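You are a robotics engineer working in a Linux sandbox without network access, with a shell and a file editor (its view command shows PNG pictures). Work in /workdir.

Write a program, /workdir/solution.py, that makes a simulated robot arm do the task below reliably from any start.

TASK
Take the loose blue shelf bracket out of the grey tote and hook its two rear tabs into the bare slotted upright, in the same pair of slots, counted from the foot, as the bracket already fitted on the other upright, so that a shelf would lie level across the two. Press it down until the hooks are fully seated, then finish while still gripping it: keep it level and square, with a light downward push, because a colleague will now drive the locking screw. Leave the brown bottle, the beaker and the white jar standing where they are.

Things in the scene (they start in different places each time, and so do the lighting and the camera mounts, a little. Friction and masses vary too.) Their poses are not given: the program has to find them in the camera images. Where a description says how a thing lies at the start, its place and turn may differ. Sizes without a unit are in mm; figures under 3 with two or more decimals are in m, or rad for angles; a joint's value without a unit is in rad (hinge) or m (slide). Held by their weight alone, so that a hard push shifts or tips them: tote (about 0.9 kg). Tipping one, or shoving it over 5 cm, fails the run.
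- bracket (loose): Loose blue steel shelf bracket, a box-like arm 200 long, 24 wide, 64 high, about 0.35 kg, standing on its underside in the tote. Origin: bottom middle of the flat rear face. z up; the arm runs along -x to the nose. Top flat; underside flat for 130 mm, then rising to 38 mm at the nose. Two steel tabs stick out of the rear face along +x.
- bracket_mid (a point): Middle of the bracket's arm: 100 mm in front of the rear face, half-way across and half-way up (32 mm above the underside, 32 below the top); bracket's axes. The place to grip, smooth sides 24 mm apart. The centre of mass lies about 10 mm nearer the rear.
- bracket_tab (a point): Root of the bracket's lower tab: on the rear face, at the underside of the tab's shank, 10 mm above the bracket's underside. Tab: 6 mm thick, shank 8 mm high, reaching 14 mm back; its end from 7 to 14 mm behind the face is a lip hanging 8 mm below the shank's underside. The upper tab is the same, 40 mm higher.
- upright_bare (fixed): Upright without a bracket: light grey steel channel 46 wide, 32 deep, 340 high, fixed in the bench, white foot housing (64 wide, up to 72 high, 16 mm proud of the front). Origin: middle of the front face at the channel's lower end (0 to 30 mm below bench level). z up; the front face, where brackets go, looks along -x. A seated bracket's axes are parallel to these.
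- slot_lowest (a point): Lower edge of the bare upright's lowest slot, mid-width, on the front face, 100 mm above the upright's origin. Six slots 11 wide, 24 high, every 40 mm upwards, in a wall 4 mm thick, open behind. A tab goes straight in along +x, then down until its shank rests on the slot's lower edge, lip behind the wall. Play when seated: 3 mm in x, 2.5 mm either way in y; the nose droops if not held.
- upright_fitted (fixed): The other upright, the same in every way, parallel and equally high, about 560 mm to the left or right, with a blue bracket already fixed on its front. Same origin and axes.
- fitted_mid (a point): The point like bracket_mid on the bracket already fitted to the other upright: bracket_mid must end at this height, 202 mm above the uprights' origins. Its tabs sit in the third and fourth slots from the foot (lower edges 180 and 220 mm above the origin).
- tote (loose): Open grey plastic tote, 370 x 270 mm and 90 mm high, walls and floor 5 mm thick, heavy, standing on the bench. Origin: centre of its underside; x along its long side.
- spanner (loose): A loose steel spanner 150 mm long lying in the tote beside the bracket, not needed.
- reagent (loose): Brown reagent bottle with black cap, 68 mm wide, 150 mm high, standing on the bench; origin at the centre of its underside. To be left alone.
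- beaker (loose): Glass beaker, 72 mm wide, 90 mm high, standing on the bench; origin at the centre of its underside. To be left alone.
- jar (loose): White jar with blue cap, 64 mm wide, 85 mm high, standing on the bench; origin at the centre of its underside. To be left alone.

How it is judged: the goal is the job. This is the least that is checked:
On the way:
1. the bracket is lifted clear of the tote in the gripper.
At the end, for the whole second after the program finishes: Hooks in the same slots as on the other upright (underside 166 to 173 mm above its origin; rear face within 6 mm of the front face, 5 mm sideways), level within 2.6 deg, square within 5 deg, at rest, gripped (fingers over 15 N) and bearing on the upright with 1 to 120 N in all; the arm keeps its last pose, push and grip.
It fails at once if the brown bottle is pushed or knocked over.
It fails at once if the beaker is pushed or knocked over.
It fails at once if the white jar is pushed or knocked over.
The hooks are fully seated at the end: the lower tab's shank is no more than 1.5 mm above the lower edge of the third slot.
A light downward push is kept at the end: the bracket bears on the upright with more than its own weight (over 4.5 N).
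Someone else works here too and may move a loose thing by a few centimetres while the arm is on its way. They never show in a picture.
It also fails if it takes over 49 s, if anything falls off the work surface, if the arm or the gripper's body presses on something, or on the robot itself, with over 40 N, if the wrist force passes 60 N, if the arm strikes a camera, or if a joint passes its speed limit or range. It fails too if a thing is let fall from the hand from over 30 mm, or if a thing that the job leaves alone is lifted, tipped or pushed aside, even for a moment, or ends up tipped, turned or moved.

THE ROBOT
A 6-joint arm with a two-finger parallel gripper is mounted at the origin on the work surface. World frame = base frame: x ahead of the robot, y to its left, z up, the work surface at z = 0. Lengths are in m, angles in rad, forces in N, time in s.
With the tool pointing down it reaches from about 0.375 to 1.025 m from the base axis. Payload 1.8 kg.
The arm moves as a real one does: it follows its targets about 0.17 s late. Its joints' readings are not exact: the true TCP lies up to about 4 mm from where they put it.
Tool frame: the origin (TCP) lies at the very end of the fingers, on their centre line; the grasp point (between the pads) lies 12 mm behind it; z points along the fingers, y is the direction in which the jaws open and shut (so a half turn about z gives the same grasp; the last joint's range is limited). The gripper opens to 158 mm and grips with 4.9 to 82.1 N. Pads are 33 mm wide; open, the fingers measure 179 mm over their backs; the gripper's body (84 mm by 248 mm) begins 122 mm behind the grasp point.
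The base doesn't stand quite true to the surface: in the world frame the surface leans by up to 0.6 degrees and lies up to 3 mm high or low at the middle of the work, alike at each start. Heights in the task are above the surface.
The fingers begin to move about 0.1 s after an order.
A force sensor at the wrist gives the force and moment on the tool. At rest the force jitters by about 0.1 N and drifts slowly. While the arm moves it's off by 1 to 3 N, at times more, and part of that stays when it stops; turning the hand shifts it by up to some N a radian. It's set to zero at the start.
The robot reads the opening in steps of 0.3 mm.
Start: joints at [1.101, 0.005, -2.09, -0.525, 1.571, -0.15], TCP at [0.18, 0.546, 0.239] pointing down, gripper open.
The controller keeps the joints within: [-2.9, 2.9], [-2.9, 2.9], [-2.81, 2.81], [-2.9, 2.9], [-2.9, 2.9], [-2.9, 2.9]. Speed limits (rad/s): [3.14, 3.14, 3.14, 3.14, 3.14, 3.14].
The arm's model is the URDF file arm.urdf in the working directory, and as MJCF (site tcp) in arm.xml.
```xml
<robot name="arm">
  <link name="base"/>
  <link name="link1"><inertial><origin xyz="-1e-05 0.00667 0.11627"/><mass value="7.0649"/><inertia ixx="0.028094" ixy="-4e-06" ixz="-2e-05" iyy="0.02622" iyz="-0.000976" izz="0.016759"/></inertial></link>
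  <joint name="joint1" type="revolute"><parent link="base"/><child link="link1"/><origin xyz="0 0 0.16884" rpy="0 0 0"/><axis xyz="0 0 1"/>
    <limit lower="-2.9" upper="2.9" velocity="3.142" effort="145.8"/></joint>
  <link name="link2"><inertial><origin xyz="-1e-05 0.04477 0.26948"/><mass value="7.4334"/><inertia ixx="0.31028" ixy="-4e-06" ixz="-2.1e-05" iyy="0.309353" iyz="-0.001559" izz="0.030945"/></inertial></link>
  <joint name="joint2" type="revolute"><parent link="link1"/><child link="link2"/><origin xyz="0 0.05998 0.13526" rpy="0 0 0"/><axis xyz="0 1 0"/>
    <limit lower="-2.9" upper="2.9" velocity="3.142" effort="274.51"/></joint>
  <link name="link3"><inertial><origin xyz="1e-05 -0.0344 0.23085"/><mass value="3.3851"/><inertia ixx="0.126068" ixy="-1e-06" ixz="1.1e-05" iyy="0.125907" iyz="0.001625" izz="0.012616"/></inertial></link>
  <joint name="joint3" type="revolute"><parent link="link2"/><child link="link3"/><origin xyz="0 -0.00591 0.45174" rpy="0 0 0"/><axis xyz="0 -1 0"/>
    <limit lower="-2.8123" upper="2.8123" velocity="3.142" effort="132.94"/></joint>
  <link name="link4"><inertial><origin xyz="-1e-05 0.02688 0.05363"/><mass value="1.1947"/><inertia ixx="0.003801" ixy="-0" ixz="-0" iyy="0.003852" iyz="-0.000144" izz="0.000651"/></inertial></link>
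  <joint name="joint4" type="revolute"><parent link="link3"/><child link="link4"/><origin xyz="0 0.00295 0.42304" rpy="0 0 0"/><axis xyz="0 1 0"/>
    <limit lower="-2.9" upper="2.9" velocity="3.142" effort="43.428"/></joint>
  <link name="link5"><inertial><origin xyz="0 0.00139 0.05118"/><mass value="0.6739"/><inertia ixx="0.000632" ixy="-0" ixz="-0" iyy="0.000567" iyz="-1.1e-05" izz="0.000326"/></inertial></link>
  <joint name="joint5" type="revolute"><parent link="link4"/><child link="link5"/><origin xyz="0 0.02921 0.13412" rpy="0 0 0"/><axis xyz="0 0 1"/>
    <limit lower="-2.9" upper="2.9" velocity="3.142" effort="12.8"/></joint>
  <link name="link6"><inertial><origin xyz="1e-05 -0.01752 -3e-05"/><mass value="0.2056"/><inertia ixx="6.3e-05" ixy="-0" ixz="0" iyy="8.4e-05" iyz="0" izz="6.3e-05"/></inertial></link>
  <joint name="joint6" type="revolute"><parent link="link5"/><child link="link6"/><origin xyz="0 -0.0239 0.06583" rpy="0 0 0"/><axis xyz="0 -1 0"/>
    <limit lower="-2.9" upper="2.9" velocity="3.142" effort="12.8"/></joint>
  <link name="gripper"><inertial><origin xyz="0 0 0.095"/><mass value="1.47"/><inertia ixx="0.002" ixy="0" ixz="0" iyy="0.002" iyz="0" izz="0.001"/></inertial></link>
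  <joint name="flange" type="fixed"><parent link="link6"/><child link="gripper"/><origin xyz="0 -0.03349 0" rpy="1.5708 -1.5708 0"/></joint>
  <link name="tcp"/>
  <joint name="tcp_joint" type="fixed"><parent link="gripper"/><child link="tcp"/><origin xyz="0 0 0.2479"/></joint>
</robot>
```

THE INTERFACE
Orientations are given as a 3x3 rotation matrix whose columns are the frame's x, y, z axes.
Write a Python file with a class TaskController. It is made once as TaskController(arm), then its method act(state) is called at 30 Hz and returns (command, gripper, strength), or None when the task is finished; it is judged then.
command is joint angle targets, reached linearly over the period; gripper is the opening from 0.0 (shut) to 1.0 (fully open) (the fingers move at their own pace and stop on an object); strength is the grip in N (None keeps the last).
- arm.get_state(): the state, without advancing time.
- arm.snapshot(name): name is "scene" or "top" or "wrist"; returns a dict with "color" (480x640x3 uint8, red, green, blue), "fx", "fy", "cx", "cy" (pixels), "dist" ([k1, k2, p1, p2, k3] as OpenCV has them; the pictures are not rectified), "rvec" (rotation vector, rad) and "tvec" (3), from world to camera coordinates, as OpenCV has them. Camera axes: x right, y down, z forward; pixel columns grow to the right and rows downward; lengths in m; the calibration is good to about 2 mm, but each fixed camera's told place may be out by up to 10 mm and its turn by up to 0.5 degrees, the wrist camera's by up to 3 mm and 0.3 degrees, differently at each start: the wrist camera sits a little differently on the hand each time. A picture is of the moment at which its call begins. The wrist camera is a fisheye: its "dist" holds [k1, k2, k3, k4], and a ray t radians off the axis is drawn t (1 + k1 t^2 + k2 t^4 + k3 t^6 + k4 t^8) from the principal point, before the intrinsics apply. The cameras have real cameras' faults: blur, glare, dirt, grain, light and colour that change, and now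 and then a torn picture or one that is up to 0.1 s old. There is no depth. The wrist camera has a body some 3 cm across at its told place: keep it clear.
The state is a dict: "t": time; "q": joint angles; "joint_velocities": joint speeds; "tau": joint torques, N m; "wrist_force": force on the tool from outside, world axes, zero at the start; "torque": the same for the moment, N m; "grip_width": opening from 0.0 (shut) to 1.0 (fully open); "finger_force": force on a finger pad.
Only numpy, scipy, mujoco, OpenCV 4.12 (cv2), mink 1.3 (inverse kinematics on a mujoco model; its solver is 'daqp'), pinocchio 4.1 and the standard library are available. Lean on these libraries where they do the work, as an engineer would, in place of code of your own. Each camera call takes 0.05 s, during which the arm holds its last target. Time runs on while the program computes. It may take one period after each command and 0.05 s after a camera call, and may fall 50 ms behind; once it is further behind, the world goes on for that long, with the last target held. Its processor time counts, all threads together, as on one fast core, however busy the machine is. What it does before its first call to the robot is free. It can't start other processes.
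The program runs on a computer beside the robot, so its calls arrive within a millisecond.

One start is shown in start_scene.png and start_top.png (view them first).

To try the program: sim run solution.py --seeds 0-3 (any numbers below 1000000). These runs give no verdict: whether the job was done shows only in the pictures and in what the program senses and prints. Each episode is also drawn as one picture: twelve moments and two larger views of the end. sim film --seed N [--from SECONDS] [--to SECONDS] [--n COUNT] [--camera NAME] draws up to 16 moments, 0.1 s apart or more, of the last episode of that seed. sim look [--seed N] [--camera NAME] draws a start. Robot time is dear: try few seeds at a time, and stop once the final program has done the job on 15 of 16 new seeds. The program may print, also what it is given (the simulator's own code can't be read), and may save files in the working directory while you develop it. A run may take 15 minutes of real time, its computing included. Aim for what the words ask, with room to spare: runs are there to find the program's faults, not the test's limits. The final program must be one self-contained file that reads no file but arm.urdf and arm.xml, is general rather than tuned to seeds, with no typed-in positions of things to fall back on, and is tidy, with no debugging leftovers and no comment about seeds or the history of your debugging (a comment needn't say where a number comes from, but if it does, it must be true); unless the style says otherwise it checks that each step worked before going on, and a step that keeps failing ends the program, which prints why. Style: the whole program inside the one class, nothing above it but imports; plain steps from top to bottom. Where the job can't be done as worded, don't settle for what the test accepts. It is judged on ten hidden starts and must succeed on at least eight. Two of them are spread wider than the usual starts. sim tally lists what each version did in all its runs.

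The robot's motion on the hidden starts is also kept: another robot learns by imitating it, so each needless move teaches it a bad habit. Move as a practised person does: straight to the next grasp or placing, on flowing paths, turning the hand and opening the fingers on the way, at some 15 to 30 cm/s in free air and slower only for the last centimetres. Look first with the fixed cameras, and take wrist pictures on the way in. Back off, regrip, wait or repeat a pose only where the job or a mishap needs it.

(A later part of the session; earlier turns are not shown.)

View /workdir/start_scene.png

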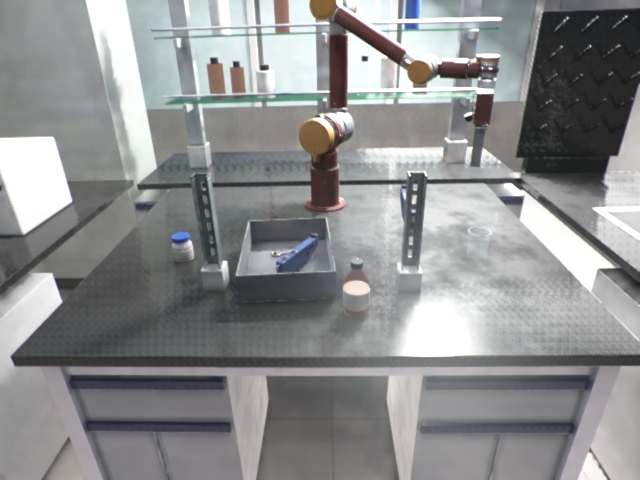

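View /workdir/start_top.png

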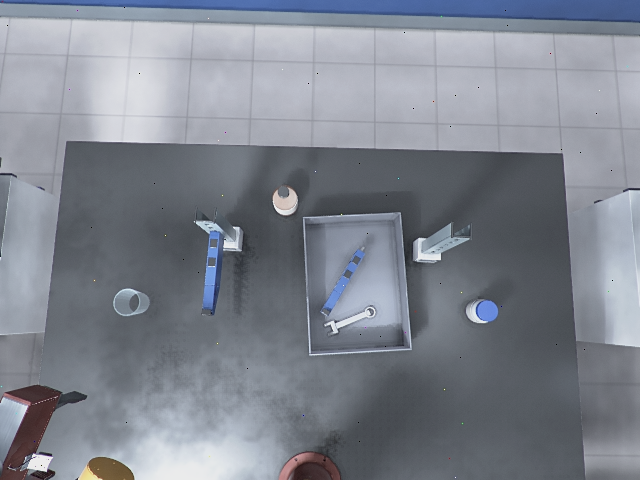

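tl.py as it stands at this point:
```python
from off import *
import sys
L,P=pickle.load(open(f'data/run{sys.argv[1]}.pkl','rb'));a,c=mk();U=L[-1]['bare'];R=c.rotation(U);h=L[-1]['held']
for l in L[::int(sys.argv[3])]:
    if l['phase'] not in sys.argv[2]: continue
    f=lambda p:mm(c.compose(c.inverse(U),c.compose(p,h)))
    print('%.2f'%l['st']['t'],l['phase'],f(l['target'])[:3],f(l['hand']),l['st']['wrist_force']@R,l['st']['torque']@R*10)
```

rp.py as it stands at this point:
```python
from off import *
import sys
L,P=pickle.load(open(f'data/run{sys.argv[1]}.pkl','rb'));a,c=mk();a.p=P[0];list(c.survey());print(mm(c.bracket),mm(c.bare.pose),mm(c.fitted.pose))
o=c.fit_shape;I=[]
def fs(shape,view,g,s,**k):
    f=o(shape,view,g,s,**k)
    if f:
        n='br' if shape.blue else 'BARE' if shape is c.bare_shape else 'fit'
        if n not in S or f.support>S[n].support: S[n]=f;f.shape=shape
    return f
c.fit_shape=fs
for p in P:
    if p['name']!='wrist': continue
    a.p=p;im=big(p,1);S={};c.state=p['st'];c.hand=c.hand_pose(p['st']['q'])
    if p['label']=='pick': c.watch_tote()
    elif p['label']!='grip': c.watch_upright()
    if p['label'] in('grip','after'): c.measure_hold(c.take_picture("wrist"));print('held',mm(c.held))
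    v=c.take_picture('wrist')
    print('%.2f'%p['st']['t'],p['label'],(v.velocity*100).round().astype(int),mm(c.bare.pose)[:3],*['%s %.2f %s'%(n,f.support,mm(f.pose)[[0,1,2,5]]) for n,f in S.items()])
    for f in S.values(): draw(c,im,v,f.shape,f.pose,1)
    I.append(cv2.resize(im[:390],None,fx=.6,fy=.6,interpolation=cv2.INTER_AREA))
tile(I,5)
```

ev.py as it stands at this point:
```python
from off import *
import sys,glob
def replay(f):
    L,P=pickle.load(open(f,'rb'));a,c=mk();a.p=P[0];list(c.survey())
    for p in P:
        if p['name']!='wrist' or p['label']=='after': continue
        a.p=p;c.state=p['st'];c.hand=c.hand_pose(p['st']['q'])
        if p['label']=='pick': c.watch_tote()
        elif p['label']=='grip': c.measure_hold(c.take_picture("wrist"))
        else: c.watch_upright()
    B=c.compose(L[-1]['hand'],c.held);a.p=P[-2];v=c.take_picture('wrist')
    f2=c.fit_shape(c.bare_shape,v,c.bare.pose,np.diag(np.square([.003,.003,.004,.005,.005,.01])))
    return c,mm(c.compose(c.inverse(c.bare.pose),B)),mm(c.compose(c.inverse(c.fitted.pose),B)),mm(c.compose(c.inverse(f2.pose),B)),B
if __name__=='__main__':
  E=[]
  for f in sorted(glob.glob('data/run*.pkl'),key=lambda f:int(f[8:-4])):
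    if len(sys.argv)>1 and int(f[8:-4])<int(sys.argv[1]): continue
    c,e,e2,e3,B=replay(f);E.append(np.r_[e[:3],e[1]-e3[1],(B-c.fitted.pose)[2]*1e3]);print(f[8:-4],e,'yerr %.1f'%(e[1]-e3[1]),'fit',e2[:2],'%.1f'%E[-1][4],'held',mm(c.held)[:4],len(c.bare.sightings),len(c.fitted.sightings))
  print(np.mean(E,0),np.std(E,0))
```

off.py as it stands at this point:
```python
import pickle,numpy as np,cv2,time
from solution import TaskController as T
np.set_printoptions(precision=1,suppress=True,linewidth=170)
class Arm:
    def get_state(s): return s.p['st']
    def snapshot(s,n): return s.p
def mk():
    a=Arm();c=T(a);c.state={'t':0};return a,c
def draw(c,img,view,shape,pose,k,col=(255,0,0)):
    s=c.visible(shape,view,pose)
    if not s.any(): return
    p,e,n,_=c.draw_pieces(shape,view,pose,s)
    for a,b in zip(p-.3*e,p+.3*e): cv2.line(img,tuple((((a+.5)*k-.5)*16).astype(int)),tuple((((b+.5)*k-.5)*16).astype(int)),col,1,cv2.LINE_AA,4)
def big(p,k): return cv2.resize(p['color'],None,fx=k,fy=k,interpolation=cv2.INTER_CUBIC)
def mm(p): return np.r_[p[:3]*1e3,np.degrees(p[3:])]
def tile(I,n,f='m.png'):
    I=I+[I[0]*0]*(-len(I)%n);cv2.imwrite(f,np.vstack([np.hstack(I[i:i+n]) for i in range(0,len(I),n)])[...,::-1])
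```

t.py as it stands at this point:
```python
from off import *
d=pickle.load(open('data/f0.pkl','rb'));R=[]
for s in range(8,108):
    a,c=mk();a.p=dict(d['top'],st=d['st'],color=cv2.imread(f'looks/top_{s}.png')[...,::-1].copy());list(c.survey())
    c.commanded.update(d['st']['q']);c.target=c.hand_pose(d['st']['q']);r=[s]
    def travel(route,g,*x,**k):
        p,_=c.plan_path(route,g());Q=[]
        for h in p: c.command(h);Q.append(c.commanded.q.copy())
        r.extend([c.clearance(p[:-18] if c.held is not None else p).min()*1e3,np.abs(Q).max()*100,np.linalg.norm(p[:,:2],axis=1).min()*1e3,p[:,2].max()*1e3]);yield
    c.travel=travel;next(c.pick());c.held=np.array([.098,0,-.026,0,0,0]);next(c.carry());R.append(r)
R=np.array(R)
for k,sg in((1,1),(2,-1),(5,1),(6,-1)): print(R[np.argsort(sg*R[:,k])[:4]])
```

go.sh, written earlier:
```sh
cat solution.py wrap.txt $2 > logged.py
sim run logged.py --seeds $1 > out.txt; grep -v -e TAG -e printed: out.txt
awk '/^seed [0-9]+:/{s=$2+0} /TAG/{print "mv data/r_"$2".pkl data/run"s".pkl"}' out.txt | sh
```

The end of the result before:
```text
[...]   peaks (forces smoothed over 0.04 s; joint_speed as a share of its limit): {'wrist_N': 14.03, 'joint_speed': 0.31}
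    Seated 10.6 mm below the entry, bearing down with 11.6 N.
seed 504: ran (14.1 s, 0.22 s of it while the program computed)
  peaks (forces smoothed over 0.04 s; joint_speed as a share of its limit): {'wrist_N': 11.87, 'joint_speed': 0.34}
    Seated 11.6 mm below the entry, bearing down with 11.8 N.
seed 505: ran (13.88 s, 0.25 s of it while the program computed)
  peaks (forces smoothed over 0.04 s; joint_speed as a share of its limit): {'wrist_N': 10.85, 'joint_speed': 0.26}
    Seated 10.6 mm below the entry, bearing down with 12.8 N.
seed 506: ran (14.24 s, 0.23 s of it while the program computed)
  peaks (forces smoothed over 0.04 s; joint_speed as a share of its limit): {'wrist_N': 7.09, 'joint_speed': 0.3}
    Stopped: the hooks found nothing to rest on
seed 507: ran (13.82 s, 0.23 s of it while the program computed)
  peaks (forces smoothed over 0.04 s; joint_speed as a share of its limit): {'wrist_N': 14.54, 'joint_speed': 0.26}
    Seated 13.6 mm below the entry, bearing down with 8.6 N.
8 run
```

```bash
cd /workdir; sh go.sh 506; sh go.sh 502; python3 tl.py 506 insert,seat,after 4; python3 rp.py 506; cp m.png m1.png; python3 rp.py 502;  python3 tl.py 502 insert,seat 10; python3 ev.py
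```

View /workdir/m.png

```text
seed 506: ran (15.44 s, 0.23 s of it while the program computed)
  peaks (forces smoothed over 0.04 s; joint_speed as a share of its limit): {'wrist_N': 7.09, 'joint_speed': 0.3}
    Stopped the hooks found nothing to rest on
    end t=12.9
seed 506 drawn, picture: /workdir/pics/film_38_506.png
1 run
seed 502: ran (19.24 s, 0.23 s of it while the program computed)
  peaks (forces smoothed over 0.04 s; joint_speed as a share of its limit): {'wrist_N': 11.9, 'joint_speed': 0.25}
    The tabs met the wall; backing off to try beside that spot.
    The tabs met the wall; backing off to try beside that spot.
    Seated 13.6 mm below the entry, bearing down with 13.3 N.
    end t=16.7
seed 502 drawn, picture: /workdir/pics/film_39_502.png
1 run
8.74 insert [-23.    0.1 180.3] [-25.4   0.2 180.6  -0.   -0.   -0. ] [ 0.5  0.6 -3.9] [-0.2 -0.2  0. ]
8.88 insert [-20.6   0.  180.2] [-23.7   0.2 180.4   0.   -0.   -0. ] [ 0.1  0.8 -4.2] [ 0.1  0.4 -0. ]
9.01 insert [-18.2   0.  180.2] [-21.5  -0.  180.3   0.   -0.   -0. ] [ 0.3  1.1 -4.3] [-0.2  0.1 -0. ]
9.14 insert [-15.8   0.  180.2] [-19.1   0.  180.3   0.   -0.   -0. ] [ 0.2  1.  -3.8] [-0.3  0.1 -0.1]
9.28 insert [-13.4   0.  180.2] [-16.6   0.  180.3   0.   -0.   -0. ] [ 0.1  0.6 -4. ] [-0.3  0.2 -0.1]
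9.41 insert [-11.    0.  180.2] [-14.2   0.1 180.4   0.   -0.   -0. ] [-0.1  1.1 -4.2] [-0.4  0.3  0. ]
9.54 insert [ -8.6   0.  180.2] [-11.7   0.1 180.4   0.   -0.   -0. ] [ 0.4  0.6 -4.1] [-0.3  0.2  0. ]
9.68 insert [ -6.2   0.  180.2] [ -9.2   0.2 180.6   0.   -0.1  -0. ] [ 0.4  1.1 -4. ] [-0.3  0.1  0.1]
9.81 insert [ -3.8   0.  180.2] [ -6.7   0.3 180.6   0.   -0.1   0. ] [ 0.1  0.5 -4. ] [-0.3  0.3 -0. ]
9.94 insert [ -1.4   0.  180.2] [ -4.2   0.3 180.7   0.1  -0.1   0. ] [ 0.4  0.9 -4. ] [-0.4  0.3 -0.1]
10.07 insert [  1.    0.  180.2] [ -1.7   0.4 180.9   0.1  -0.1   0. ] [ 0.3  0.8 -4.3] [-0.4  0.2  0. ]
10.21 insert [  3.4   0.  180.2] [  0.8   0.4 181.    0.1  -0.1   0. ] [ 0.3  0.8 -4.4] [-0.2  0.2  0. ]
10.34 insert [  5.8   0.  180.2] [  2.7   0.2 180.4   0.   -0.    0. ] [-0.   0.8 -4.2] [-0.3  0.3  0. ]
10.47 insert [  8.2   0.  180.2] [  5.    0.1 180.3   0.   -0.    0. ] [-0.   0.8 -4.2] [-0.2  0.2  0.1]
10.61 insert [ 10.6   0.  180.2] [  7.3   0.1 180.3   0.   -0.   -0. ] [ 0.1  1.  -4. ] [-0.3  0.2  0. ]
10.74 seat [  7.5   0.  179.6] [  7.8   0.6 178.8   0.1   0.2   0. ] [-4.5  0.3 -2.9] [-1.  12.1 -0.2]
10.88 seat [  6.9   0.  177.2] [  7.7   0.9 177.9   0.1   0.4   0.1] [-5.   0.6 -4.5] [-0.1 14.8  0.3]
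11.01 seat [  6.7   0.  174.8] [  7.7   0.7 177.8   0.    0.3   0.1] [-2.9  1.5 -3.7] [1.7 8.1 0.7]
11.14 seat [  6.7   0.  172.4] [  7.8   0.1 176.9   0.1   0.1   0. ] [-2.9  0.9 -3. ] [-0.5  8.2  0.1]
11.28 seat [  6.7   0.  170.9] [  7.9  -0.5 174.4   0.1   0.   -0.1] [-1.3  0.4 -4. ] [-0.4  4.1  0.1]
11.41 seat [  6.7   0.  169.7] [  7.9  -1.  172.2   0.   -0.   -0.1] [-0.7  0.8 -3.8] [-0.4  2.3  0.1]
11.54 seat [  6.7   0.  168.5] [  7.9  -1.2 170.7   0.   -0.   -0.1] [-0.4  0.8 -4. ] [-0.4  1.5  0.1]
11.68 seat [  6.7   0.  167.3] [  7.8  -1.3 169.4  -0.   -0.   -0.1] [ 0.4  0.9 -4.1] [-0.5  0.5  0. ]
11.81 seat [  6.7   0.  166.1] [  7.8  -1.4 168.1  -0.   -0.   -0.1] [ 0.3  1.3 -4. ] [-0.2  0.1 -0. ]
11.94 seat [  6.7   0.  164.9] [  7.5  -1.2 166.8  -0.   -0.   -0.1] [ 0.3  0.7 -3.8] [-0.7  0.1  0.1]
12.07 seat [  6.7   0.  163.7] [  7.1  -0.5 165.5  -0.   -0.   -0. ] [ 0.4  0.8 -4.3] [-0.4  0.1  0.1]
12.21 seat [  6.7   0.  162.5] [  6.8  -0.2 164.3  -0.   -0.   -0. ] [ 0.1  1.1 -4.3] [-0.2  0.2  0.1]
12.34 seat [  6.7   0.  161.3] [  6.8  -0.1 163.1  -0.   -0.    0. ] [ 0.2  1.1 -4.1] [-0.3  0.1  0.1]
12.47 seat [  6.7   0.  160.1] [  6.8  -0.1 161.9  -0.   -0.    0. ] [ 0.2  0.7 -4. ] [-0.4  0.1  0. ]
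12.61 seat [  6.7   0.  158.9] [  6.7  -0.1 160.7  -0.   -0.    0. ] [ 0.5  0.9 -3.9] [-0.4  0.1  0.2]
12.74 seat [  6.7   0.  157.7] [  6.8  -0.1 159.5  -0.   -0.    0. ] [ 0.3  0.8 -4.1] [-0.5  0.1  0.1]
12.88 seat [  6.7   0.  156.5] [  6.7  -0.1 158.2  -0.   -0.    0. ] [ 0.3  0.9 -4.1] [-0.5  0.2  0.1]
13.01 after [  6.7   0.  156.2] [  6.7  -0.1 157.   -0.   -0.    0. ] [ 0.2  0.8 -3.6] [-0.3  0.1 -0. ]
13.14 after [  6.7   0.  156.2] [  6.6  -0.1 156.2  -0.    0.    0. ] [ 0.4  0.8 -3.9] [-0.3  0.3  0.1]
13.28 after [  6.7   0.  156.2] [  6.8  -0.1 156.3  -0.   -0.    0. ] [ 0.1  1.2 -3.9] [-0.3  0.1  0. ]
13.41 after [  6.7   0.  156.2] [  6.8  -0.  156.3  -0.   -0.    0. ] [ 0.1  1.  -3.9] [-0.3  0.2  0. ]
13.54 after [  6.7   0.  156.2] [  6.8  -0.  156.3  -0.   -0.    0. ] [ 0.1  1.  -3.9] [-0.4  0.3  0.1]
13.68 after [  6.7   0.  156.2] [  6.8  -0.  156.3  -0.   -0.    0. ] [ 0.3  1.  -3.8] [-0.3  0.3  0.1]
13.81 after [  6.7   0.  156.2] [  6.8  -0.  156.3  -0.   -0.    0. ] [ 0.1  1.  -4.1] [-0.3  0.1  0.1]
13.94 after [  6.7   0.  156.2] [  6.7   0.1 156.3   0.   -0.    0. ] [ 0.4  0.9 -4. ] [-0.3  0.2  0.2]
[566.5  54.6   5.    0.    0.    6. ] [617.6 274.8 -15.3  -0.    0.2  -3.3] [ 585.5 -284.4  -15.2   -0.     0.2   -3.3]
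1.27 pick [ 18 -29   7] [617.  274.5 -15.6] BARE 0.41 [593.8 297.8 -32.3  -3.4]
1.62 pick [ 18 -30   3] [610.6 273.7 -17.2] BARE 0.37 [604.1 276.8  -5.3  -3.5] br 0.36 [570.6  53.2  -2.9   6.1]
1.98 pick [ 16 -30   0] [600.6 284.5 -20.8] BARE 0.44 [598.  286.9 -16.5  -3.3] br 0.37 [571.8  50.6  -7.2   6.8]
2.33 pick [ 13 -29  -1] [601.1 283.7 -20.5] BARE 0.44 [601.1 262.7 -15.1  -3.3] br 0.29 [570.2  52.5  -0.3   6.5]
2.67 pick [ 12 -21  -6] [600.4 284.9 -16. ] BARE 0.31 [590.  257.4 -18.1  -3.1] fit 0.45 [ 564.1 -258.4  -36.    -3.4] br 0.21 [569.7  52.6   2.8   6.4]
3.02 pick [  6 -10 -18] [600.1 284.7 -15.8] BARE 0.38 [606.9 284.2 -14.6  -3.5] fit 0.42 [ 566.7 -261.4  -38.2   -3.2] br 0.54 [569.4  53.9   3.1   6.7]
3.38 pick [  1  -1 -29] [594.8 286.3 -11.9] BARE 0.43 [594.8 287.8 -14.2  -3.3] fit 0.46 [ 567.2 -254.1  -31.6   -3.2] br 0.60 [569.4  54.    9.5   7.4]
3.73 pick [  0   0 -18] [595.  286.9 -12.8] BARE 0.44 [596.8 293.5 -20.8  -3.4] fit 0.53 [ 570.2 -252.4  -35.7   -3.2] br 0.64 [569.5  54.5   5.2   7.4]
4.08 pick [  0   0 -10] [595.  286.9 -12.6] BARE 0.36 [590.6 289.1  -9.5  -3.3] br 0.75 [568.8  54.6   1.8   7.4]
4.42 pick [-1  0 -7] [595.  286.9 -12.6] br 0.83 [568.2  54.7  -0.1   7.4]
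held [ 98.2  -1.  -26.7  -0.2   0.    0.3]
5.28 grip [0 0 0] [595.  286.9 -12.6] br 0.76 [568.6  53.4   0.5   7.6]
5.89 carry [ 0  0 22] [595.  286.9 -12.6] br 0.70 [562.4  53.3  49.3   7.8]
6.24 carry [ 0  5 20] [594.8 286.8 -11.2] BARE 0.46 [594.3 285.5  -6.5  -3.3] br 0.71 [562.8  57.2 116.4   7.4]
6.59 carry [-3 16  9] [594.7 287.3 -11.9] BARE 0.46 [593.2 288.3  -8.4  -3.2] br 0.61 [555.9  89.5 153.9   6.7]
6.94 carry [-5 25  1] [594.7 287.6 -11.7] BARE 0.40 [591.  300.  -15.6  -3.2] br 0.60 [543.9 151.1 169.    3.3]
7.29 carry [-4 19  0] [594.8 287.6 -11.4] BARE 0.38 [587.4 268.7 -21.7  -3.3] br 0.58 [526.2 219.3 158.9  -1. ]
7.64 carry [ 3 12  2] [594.8 287.5 -11.2] BARE 0.48 [586.5 272.5 -16.2  -3.2] br 0.50 [521.  263.2 168.7  -3.3]
7.99 carry [6 3 1] [594.8 287.4 -11. ] BARE 0.39 [613.3 271.5 -12.6  -3.3] br 0.48 [543.8 285.8 171.9  -3.6]
8.34 carry [ 4 -1  0] [594.8 287.3 -10.9] BARE 0.40 [613.9 272.1 -13.8  -3.3] br 0.53 [557.4 290.9 173.1  -3.4]
8.66 carry [ 3 -1  0] [594.7 287.2 -10.8] BARE 0.41 [590.6 277.6  -3.9  -3.3] br 0.50 [567.  288.  175.7  -3.8]
held [ 97.6  -1.  -25.6  -0.1  -0.    0.3]
14.04 after [0 0 0] [594.6 286.9 -10.5] BARE 0.50 [614.5 271.5 -14.4  -3.5] br 0.57 [601.1 287.4 144.7  -2.8]
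[591.6  63.4   5.    0.    0.   48. ] [ 631.9 -227.1  -16.6    0.3   -0.2   -0.3] [635.1 333.8 -15.6   0.1  -0.2  -0.3]
1.27 pick [ 16 -25   7] [ 631.9 -227.1  -16.6] fit 0.37 [631.3 326.7 -16.1  -0.5]
1.62 pick [ 17 -25   4] [ 631.9 -227.1  -16.6] fit 0.34 [630.  328.8 -15.4  -0.8] br 0.30 [633.  103.2   4.4  27.9]
1.98 pick [ 17 -25   1] [ 631.9 -227.1  -16.6] fit 0.44 [623.8 326.8  -2.   -0.9] br 0.64 [585.6  61.1   4.9  46.4]
2.33 pick [ 13 -26   0] [ 631.9 -227.1  -16.6] fit 0.54 [625.2 329.3 -13.4  -0.9] br 0.65 [588.8  57.7  -1.   44.6]
2.67 pick [ 16 -25   0] [ 631.9 -227.1  -16.6] fit 0.68 [628.2 329.6 -16.5  -0.8] br 0.63 [589.   58.    1.5  44.2]
3.02 pick [ 12 -19  -8] [ 622.8 -229.   -16.4] BARE 0.81 [ 622.4 -228.   -14.5   -0.3] fit 0.68 [628.  331.3 -16.6  -0.8] br 0.50 [591.   55.8  -4.5  44.1]
3.38 pick [  5  -9 -22] [ 623.3 -229.8  -16.4] BARE 0.85 [ 622.9 -228.2  -13.    -0.3] br 0.83 [590.4  57.1  -4.7  44.5]
3.73 pick [  0   0 -28] [ 623.3 -229.8  -16.4] br 0.71 [590.   57.   -3.4  44.9]
4.08 pick [  0   0 -17] [ 623.3 -229.8  -16.4] br 0.72 [589.8  57.4  -1.8  45.1]
4.42 pick [  0   0 -10] [ 623.3 -229.8  -16.4] br 0.85 [589.6  57.6  -2.2  45.1]
4.78 pick [ 0  0 -6] [ 623.3 -229.8  -16.4] br 0.83 [589.7  57.6  -1.6  45.1]
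held [ 98.1  -2.  -28.4  -0.2   0.    0.1]
5.59 grip [0 0 0] [ 623.3 -229.8  -16.4] br 0.84 [591.3  56.3  -1.2  45.2]
6.21 carry [ 0  0 22] [ 623.3 -229.8  -16.4] br 0.84 [585.1  57.2  42.1  45.1]
6.56 carry [-1 -6 21] [ 623.3 -229.8  -16.4] br 0.83 [585.   53.8 115.   45.1]
6.91 carry [ -2 -20   9] [ 624.4 -229.9  -17.4] BARE 0.52 [ 628.  -233.1  -28.1   -0.5] br 0.82 [579.   17.9 156.1  41.6]
7.26 carry [ -6 -32  -2] [ 624.3 -229.8  -17.7] BARE 0.29 [ 621.8 -225.7   -8.    -1.8] br 0.82 [579.  -69.4 166.2  25.8]
7.61 carry [ -6 -20   1] [ 623.2 -229.4  -16.4] BARE 0.46 [ 617.9 -228.3   -0.6   -1.1] br 0.81 [ 563.5 -160.6  161.6    7.9]
7.96 carry [ 5 -9  3] [ 622.8 -230.4  -18. ] BARE 0.42 [ 619.8 -229.8   -8.3   -0.8] br 0.82 [ 558.6 -210.7  159.8    0.7]
8.31 carry [ 5 -3  0] [ 622.2 -229.9  -16.9] BARE 0.54 [ 620.2 -229.9   -8.6   -0.8] br 0.83 [ 576.  -230.1  161.2   -0.8]
8.82 carry [3 0 0] [ 622.4 -229.6  -16. ] BARE 0.51 [ 621.8 -229.6  -10.8   -0.9] br 0.81 [ 595.6 -230.5  163.4   -0.6]
held [ 98.1  -1.8 -28.5  -0.1   0.    0. ]
17.84 after [0 0 0] [ 621.8 -229.8  -15.1] BARE 0.48 [ 621.4 -230.1  -15.9   -0.4] br 0.82 [ 622.2 -229.5  157.3   -0.5]
8.94 insert [-22.2  -0.2 179.7] [-23.7  -1.3 179.9  -0.1  -0.2   0. ] [ 0.8  0.3 -4.5] [-0.2 -0.2  0.2]
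9.28 insert [-16.2  -0.  180.2] [-19.2  -0.1 180.4  -0.   -0.1   0. ] [ 1.1  0.1 -4.2] [-0.1 -0.1  0.1]
9.61 insert [-10.2  -0.  180.2] [-13.7  -0.1 180.1  -0.    0.   -0. ] [ 0.5  0.1 -4.7] [-0.4  0.   0.2]
9.94 insert [-24.3  -0.  179.7] [-13.6   1.2 179.3   0.    0.1   0.1] [ 1.3 -0.1 -4. ] [-0.8 -1.5  0.2]
10.28 insert [-31.8  -0.  175.3] [-28.3   1.7 176.6   0.1   0.2   0.1] [ 0.5  0.4 -4.6] [-0.7  0.3  0.2]
10.61 insert [-27.2   0.  175.2] [-30.8  -0.  176.   -0.   -0.   -0. ] [ 0.6  0.1 -3.9] [-0.5 -0.2  0.1]
10.94 insert [-21.2   0.  175.2] [-26.5  -2.8 175.4  -0.   -0.   -0.2] [ 0.8 -0.4 -4.1] [-1.2  0.2  0.1]
11.28 insert [-15.2   0.  175.2] [-18.9  -0.6 175.1   0.   -0.   -0. ] [ 0.4  0.3 -4.2] [-0.3  0.   0.1]
11.61 insert [-14.4   0.  175.2] [-13.4  -0.5 174.7  -0.1   0.1   0. ] [-3.8  0.7 -3.3] [ 0.7 10.2  0.3]
11.94 insert [-27.8   0.  178.9] [-17.    2.8 176.3   0.   -0.1   0.3] [ 1.2  0.1 -4.2] [-0.2  0.1  0.1]
12.28 insert [-32.    0.  185.2] [-28.2   0.7 183.3  -0.   -0.2   0.1] [ 0.3  0.6 -5. ] [-0.1  0.5 -0. ]
12.61 insert [-26.6   0.  185.2] [-31.7   0.5 184.4   0.1   0.   -0. ] [ 0.7  0.2 -4.9] [-0.2  0.3  0.1]
12.94 insert [-20.6   0.  185.2] [-25.4  -2.4 185.5  -0.   -0.   -0.2] [ 1.   0.4 -5. ] [-0.3 -0.2  0. ]
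13.28 insert [-14.6   0.  185.2] [-18.4  -0.3 185.    0.    0.   -0. ] [ 0.8  0.4 -4.1] [-0.3  0.2  0.1]
13.61 insert [ -8.6   0.  185.2] [-12.1   0.1 185.1   0.    0.    0. ] [ 0.7  0.1 -4.4] [-0.4  0.1  0.1]
13.94 insert [ -2.6   0.  185.2] [ -5.9  -0.1 185.3  -0.   -0.    0. ] [ 0.8  0.5 -4.1] [-0.2 -0.1  0.1]
14.28 insert [  3.4   0.  185.2] [ -0.1  -0.  185.2  -0.    0.   -0. ] [ 0.9  0.2 -4.3] [-0.3  0.   0.1]
14.61 seat [ -0.6   0.  180.4] [  0.2  -0.8 183.   -0.1   0.3  -0.1] [-3.8 -0.  -3.5] [-1.7 10.7 -0.3]
14.94 seat [ -0.7   0.  175.6] [  0.5   1.4 178.8   0.   -0.    0.1] [ 0.2  0.7 -4.2] [-0.3  0.6  0. ]
15.28 seat [ -0.7   0.  172.6] [  0.2   1.8 174.6   0.   -0.    0.1] [ 0.6  0.4 -4.4] [-0.4  0.1  0.1]
15.61 seat [ -0.7   0.  169.6] [  0.4   0.1 172.5  -0.   -0.2   0. ] [-0.   1.1 -1.7] [ 0.9 -1.3  0.7]
15.94 seat [ -0.7   0.  170.9] [  0.5  -0.1 172.3  -0.   -0.2   0.1] [-3.8  2.8  3. ] [5.8 6.3 1.9]
16.27 seat [ -0.7   0.  169.8] [  0.4  -0.1 172.1  -0.   -0.2   0.1] [-4.4  3.   6.4] [7.  5.9 2.4]
16.61 seat [ -0.7   0.  169.8] [  0.4  -0.2 172.   -0.   -0.2   0.1] [-6.6  3.6  8.9] [9.  9.1 2.8]
0 [  0.3  -1.6 166.6  -0.3  -0.2  -0.2] yerr -0.4 fit [-13.9 553.9] 161.9 held [ 97.9  -2.  -27.5   0. ] 20 0
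1 [  0.2  -1.3 168.4   0.   -0.2  -0.1] yerr -0.4 fit [   7.2 -558.1] 170.0 held [ 97.8  -0.3 -27.8  -0.1] 11 9
2 [  1.    0.4 167.8   0.2  -0.2  -0.1] yerr 0.2 fit [ -0.1 556.5] 167.0 held [ 98.1  -2.2 -27.3  -0. ] 17 6
9 [ -0.8  -1.  169.4  -0.1  -0.1   0.1] yerr -0.2 fit [   6.1 -560.5] 171.5 held [ 98.   -2.9 -25.    0.1] 10 5
10 [  0.6   2.  166.9   0.4  -0.2  -0.2] yerr -0.1 fit [ -1.3 556.9] 168.4 held [ 97.7   0.4 -29.5  -0. ] 16 4
11 [ -0.9   1.7 170.    0.3   0.1  -0. ] yerr -0.5 fit [  2.2 555.8] 161.3 held [ 98.   -2.3 -29.    0.2] 21 3
12 [  0.2  -0.9 168.6   0.   -0.7   0.2] yerr -0.2 fit [   0.8 -560.2] 167.7 held [ 98.2  -1.6 -25.2  -0. ] 14 7
13 [  0.3  -1.1 168.6  -0.5  -0.2   0.2] yerr -0.2 fit [   2.3 -560.2] 171.4 held [ 98.   -3.2 -25.9  -0.1] 15 8
14 [  0.6  -0.2 168.8  -0.1  -0.2   0.1] yerr -0.1 fit [   1.1 -560.1] 171.0 held [ 97.2  -2.1 -27.8  -0. ] 8 10
15 [  0.7   0.1 167.3  -0.   -0.2  -0.1] yerr 0.3 fit [  0.9 556. ] 167.0 held [ 98.1   0.9 -25.6  -0. ] 13 9
16 [  1.   -0.5 166.3  -0.1  -0.2   0.1] yerr 0.0 fit [   5.8 -556.9] 167.4 held [ 98.1  -1.3 -25.9  -0.1] 12 8
38 [ -0.2   0.3 169.5  -0.   -0.2  -0.2] yerr -0.1 fit [ -0.9 552.8] 170.8 held [ 97.9  -2.5 -26.3  -0.1] 16 2
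39 [  0.7  -1.3 170.4  -0.3   0.    0.2] yerr -0.4 fit [   7.9 -556.3] 167.9 held [ 98.1  -2.8 -27.9  -0. ] 11 9
40 [  0.3  -2.1 170.1  -0.4   0.1   0.1] yerr -0.8 fit [   6.2 -560.1] 166.7 held [ 98.1   0.2 -30.   -0. ] 17 6
41 [  0.9  -0.5 167.9   0.   -0.2  -0.1] yerr -0.0 fit [  1.4 552. ] 163.3 held [ 98.5  -1.5 -25.3   0. ] 9 3
42 [  0.2  -0.4 169.5   0.   -0.1  -0.1] yerr -0.2 fit [  1.4 557.5] 169.0 held [ 98.   -0.9 -26.6  -0.1] 16 3
43 [ -0.4   0.6 169.3   0.1   0.1  -0. ] yerr 0.0 fit [  4.3 555.3] 165.4 held [ 98.   -1.7 -26.2   0. ] 16 6
44 [  0.9  -0.2 168.8  -0.1  -0.2   0.4] yerr -0.0 fit [ -2.1 555. ] 166.0 held [ 98.3   0.4 -25.4  -0. ] 14 6
45 [  0.5   1.1 167.7   0.2   0.   -0. ] yerr 0.1 fit [ -1.4 557.8] 167.7 held [ 98.3  -1.6 -27.3   0. ] 10 7
56 [ -0.1  -0.8 169.4  -0.   -0.2  -0.1] yerr -0.1 fit [  0.9 555.2] 165.7 held [ 97.8  -2.8 -27.8   0. ] 15 4
76 [  0.5   0.9 168.9   0.1  -0.   -0. ] yerr 0.1 fit [  6.4 556.6] 168.9 held [ 98.   -0.6 -26.   -0.1] 16 2
502 [  0.4  -0.2 171.9  -0.   -0.2   0.1] yerr -0.3 fit [   1.9 -559.2] 170.4 held [ 98.3  -1.9 -29.5  -0.1] 9 6
506 [  6.7   0.1 156.3   0.   -0.    0. ] yerr -3.1 fit [  4.1 544.8] 178.7 held [ 97.6  -1.  -24.8  -0.1] 18 4
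[  0.6  -0.2 168.2  -0.3 168. ] [1.4 1.  2.8 0.6 3.5]
```

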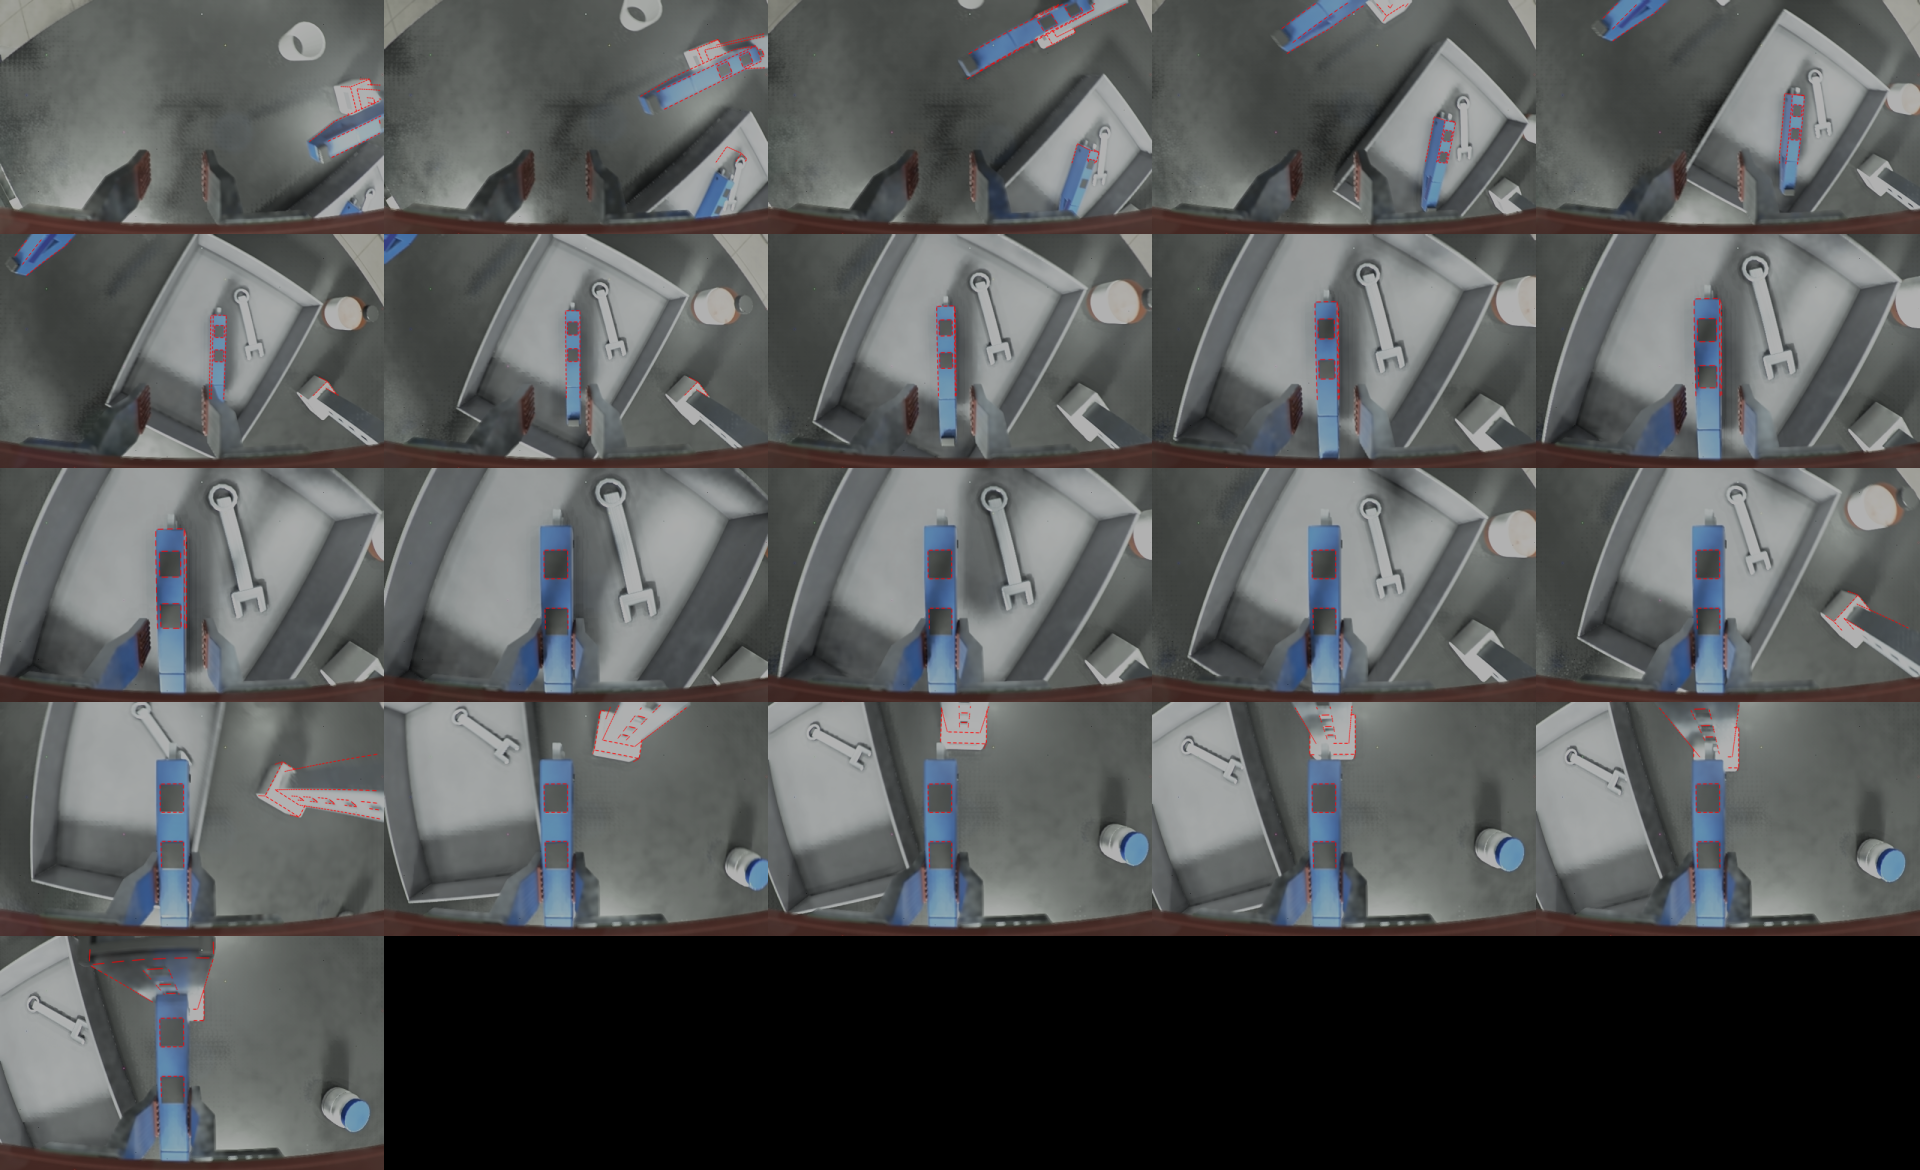

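View /workdir/m1.png

```bash
cd /workdir; cat > t.py <<'E'
from off import *
L,P=pickle.load(open('data/run506.pkl','rb'));a,c=mk();a.p=P[0];list(c.survey());v=c.take_picture('top');im=big(P[0],3)
draw(c,im,v,c.bare_shape,c.bare.pose,3);draw(c,im,v,c.fitted_shape,c.fitted.pose,3)
tile([im[450:1100,400:1400],big(P[-4],4)[:650,600:1600],big(P[6],3)[:650,:1000],big(P[-7],3)[:650,100:1100]],2)
E
python3 t.py
```

View /workdir/m.png

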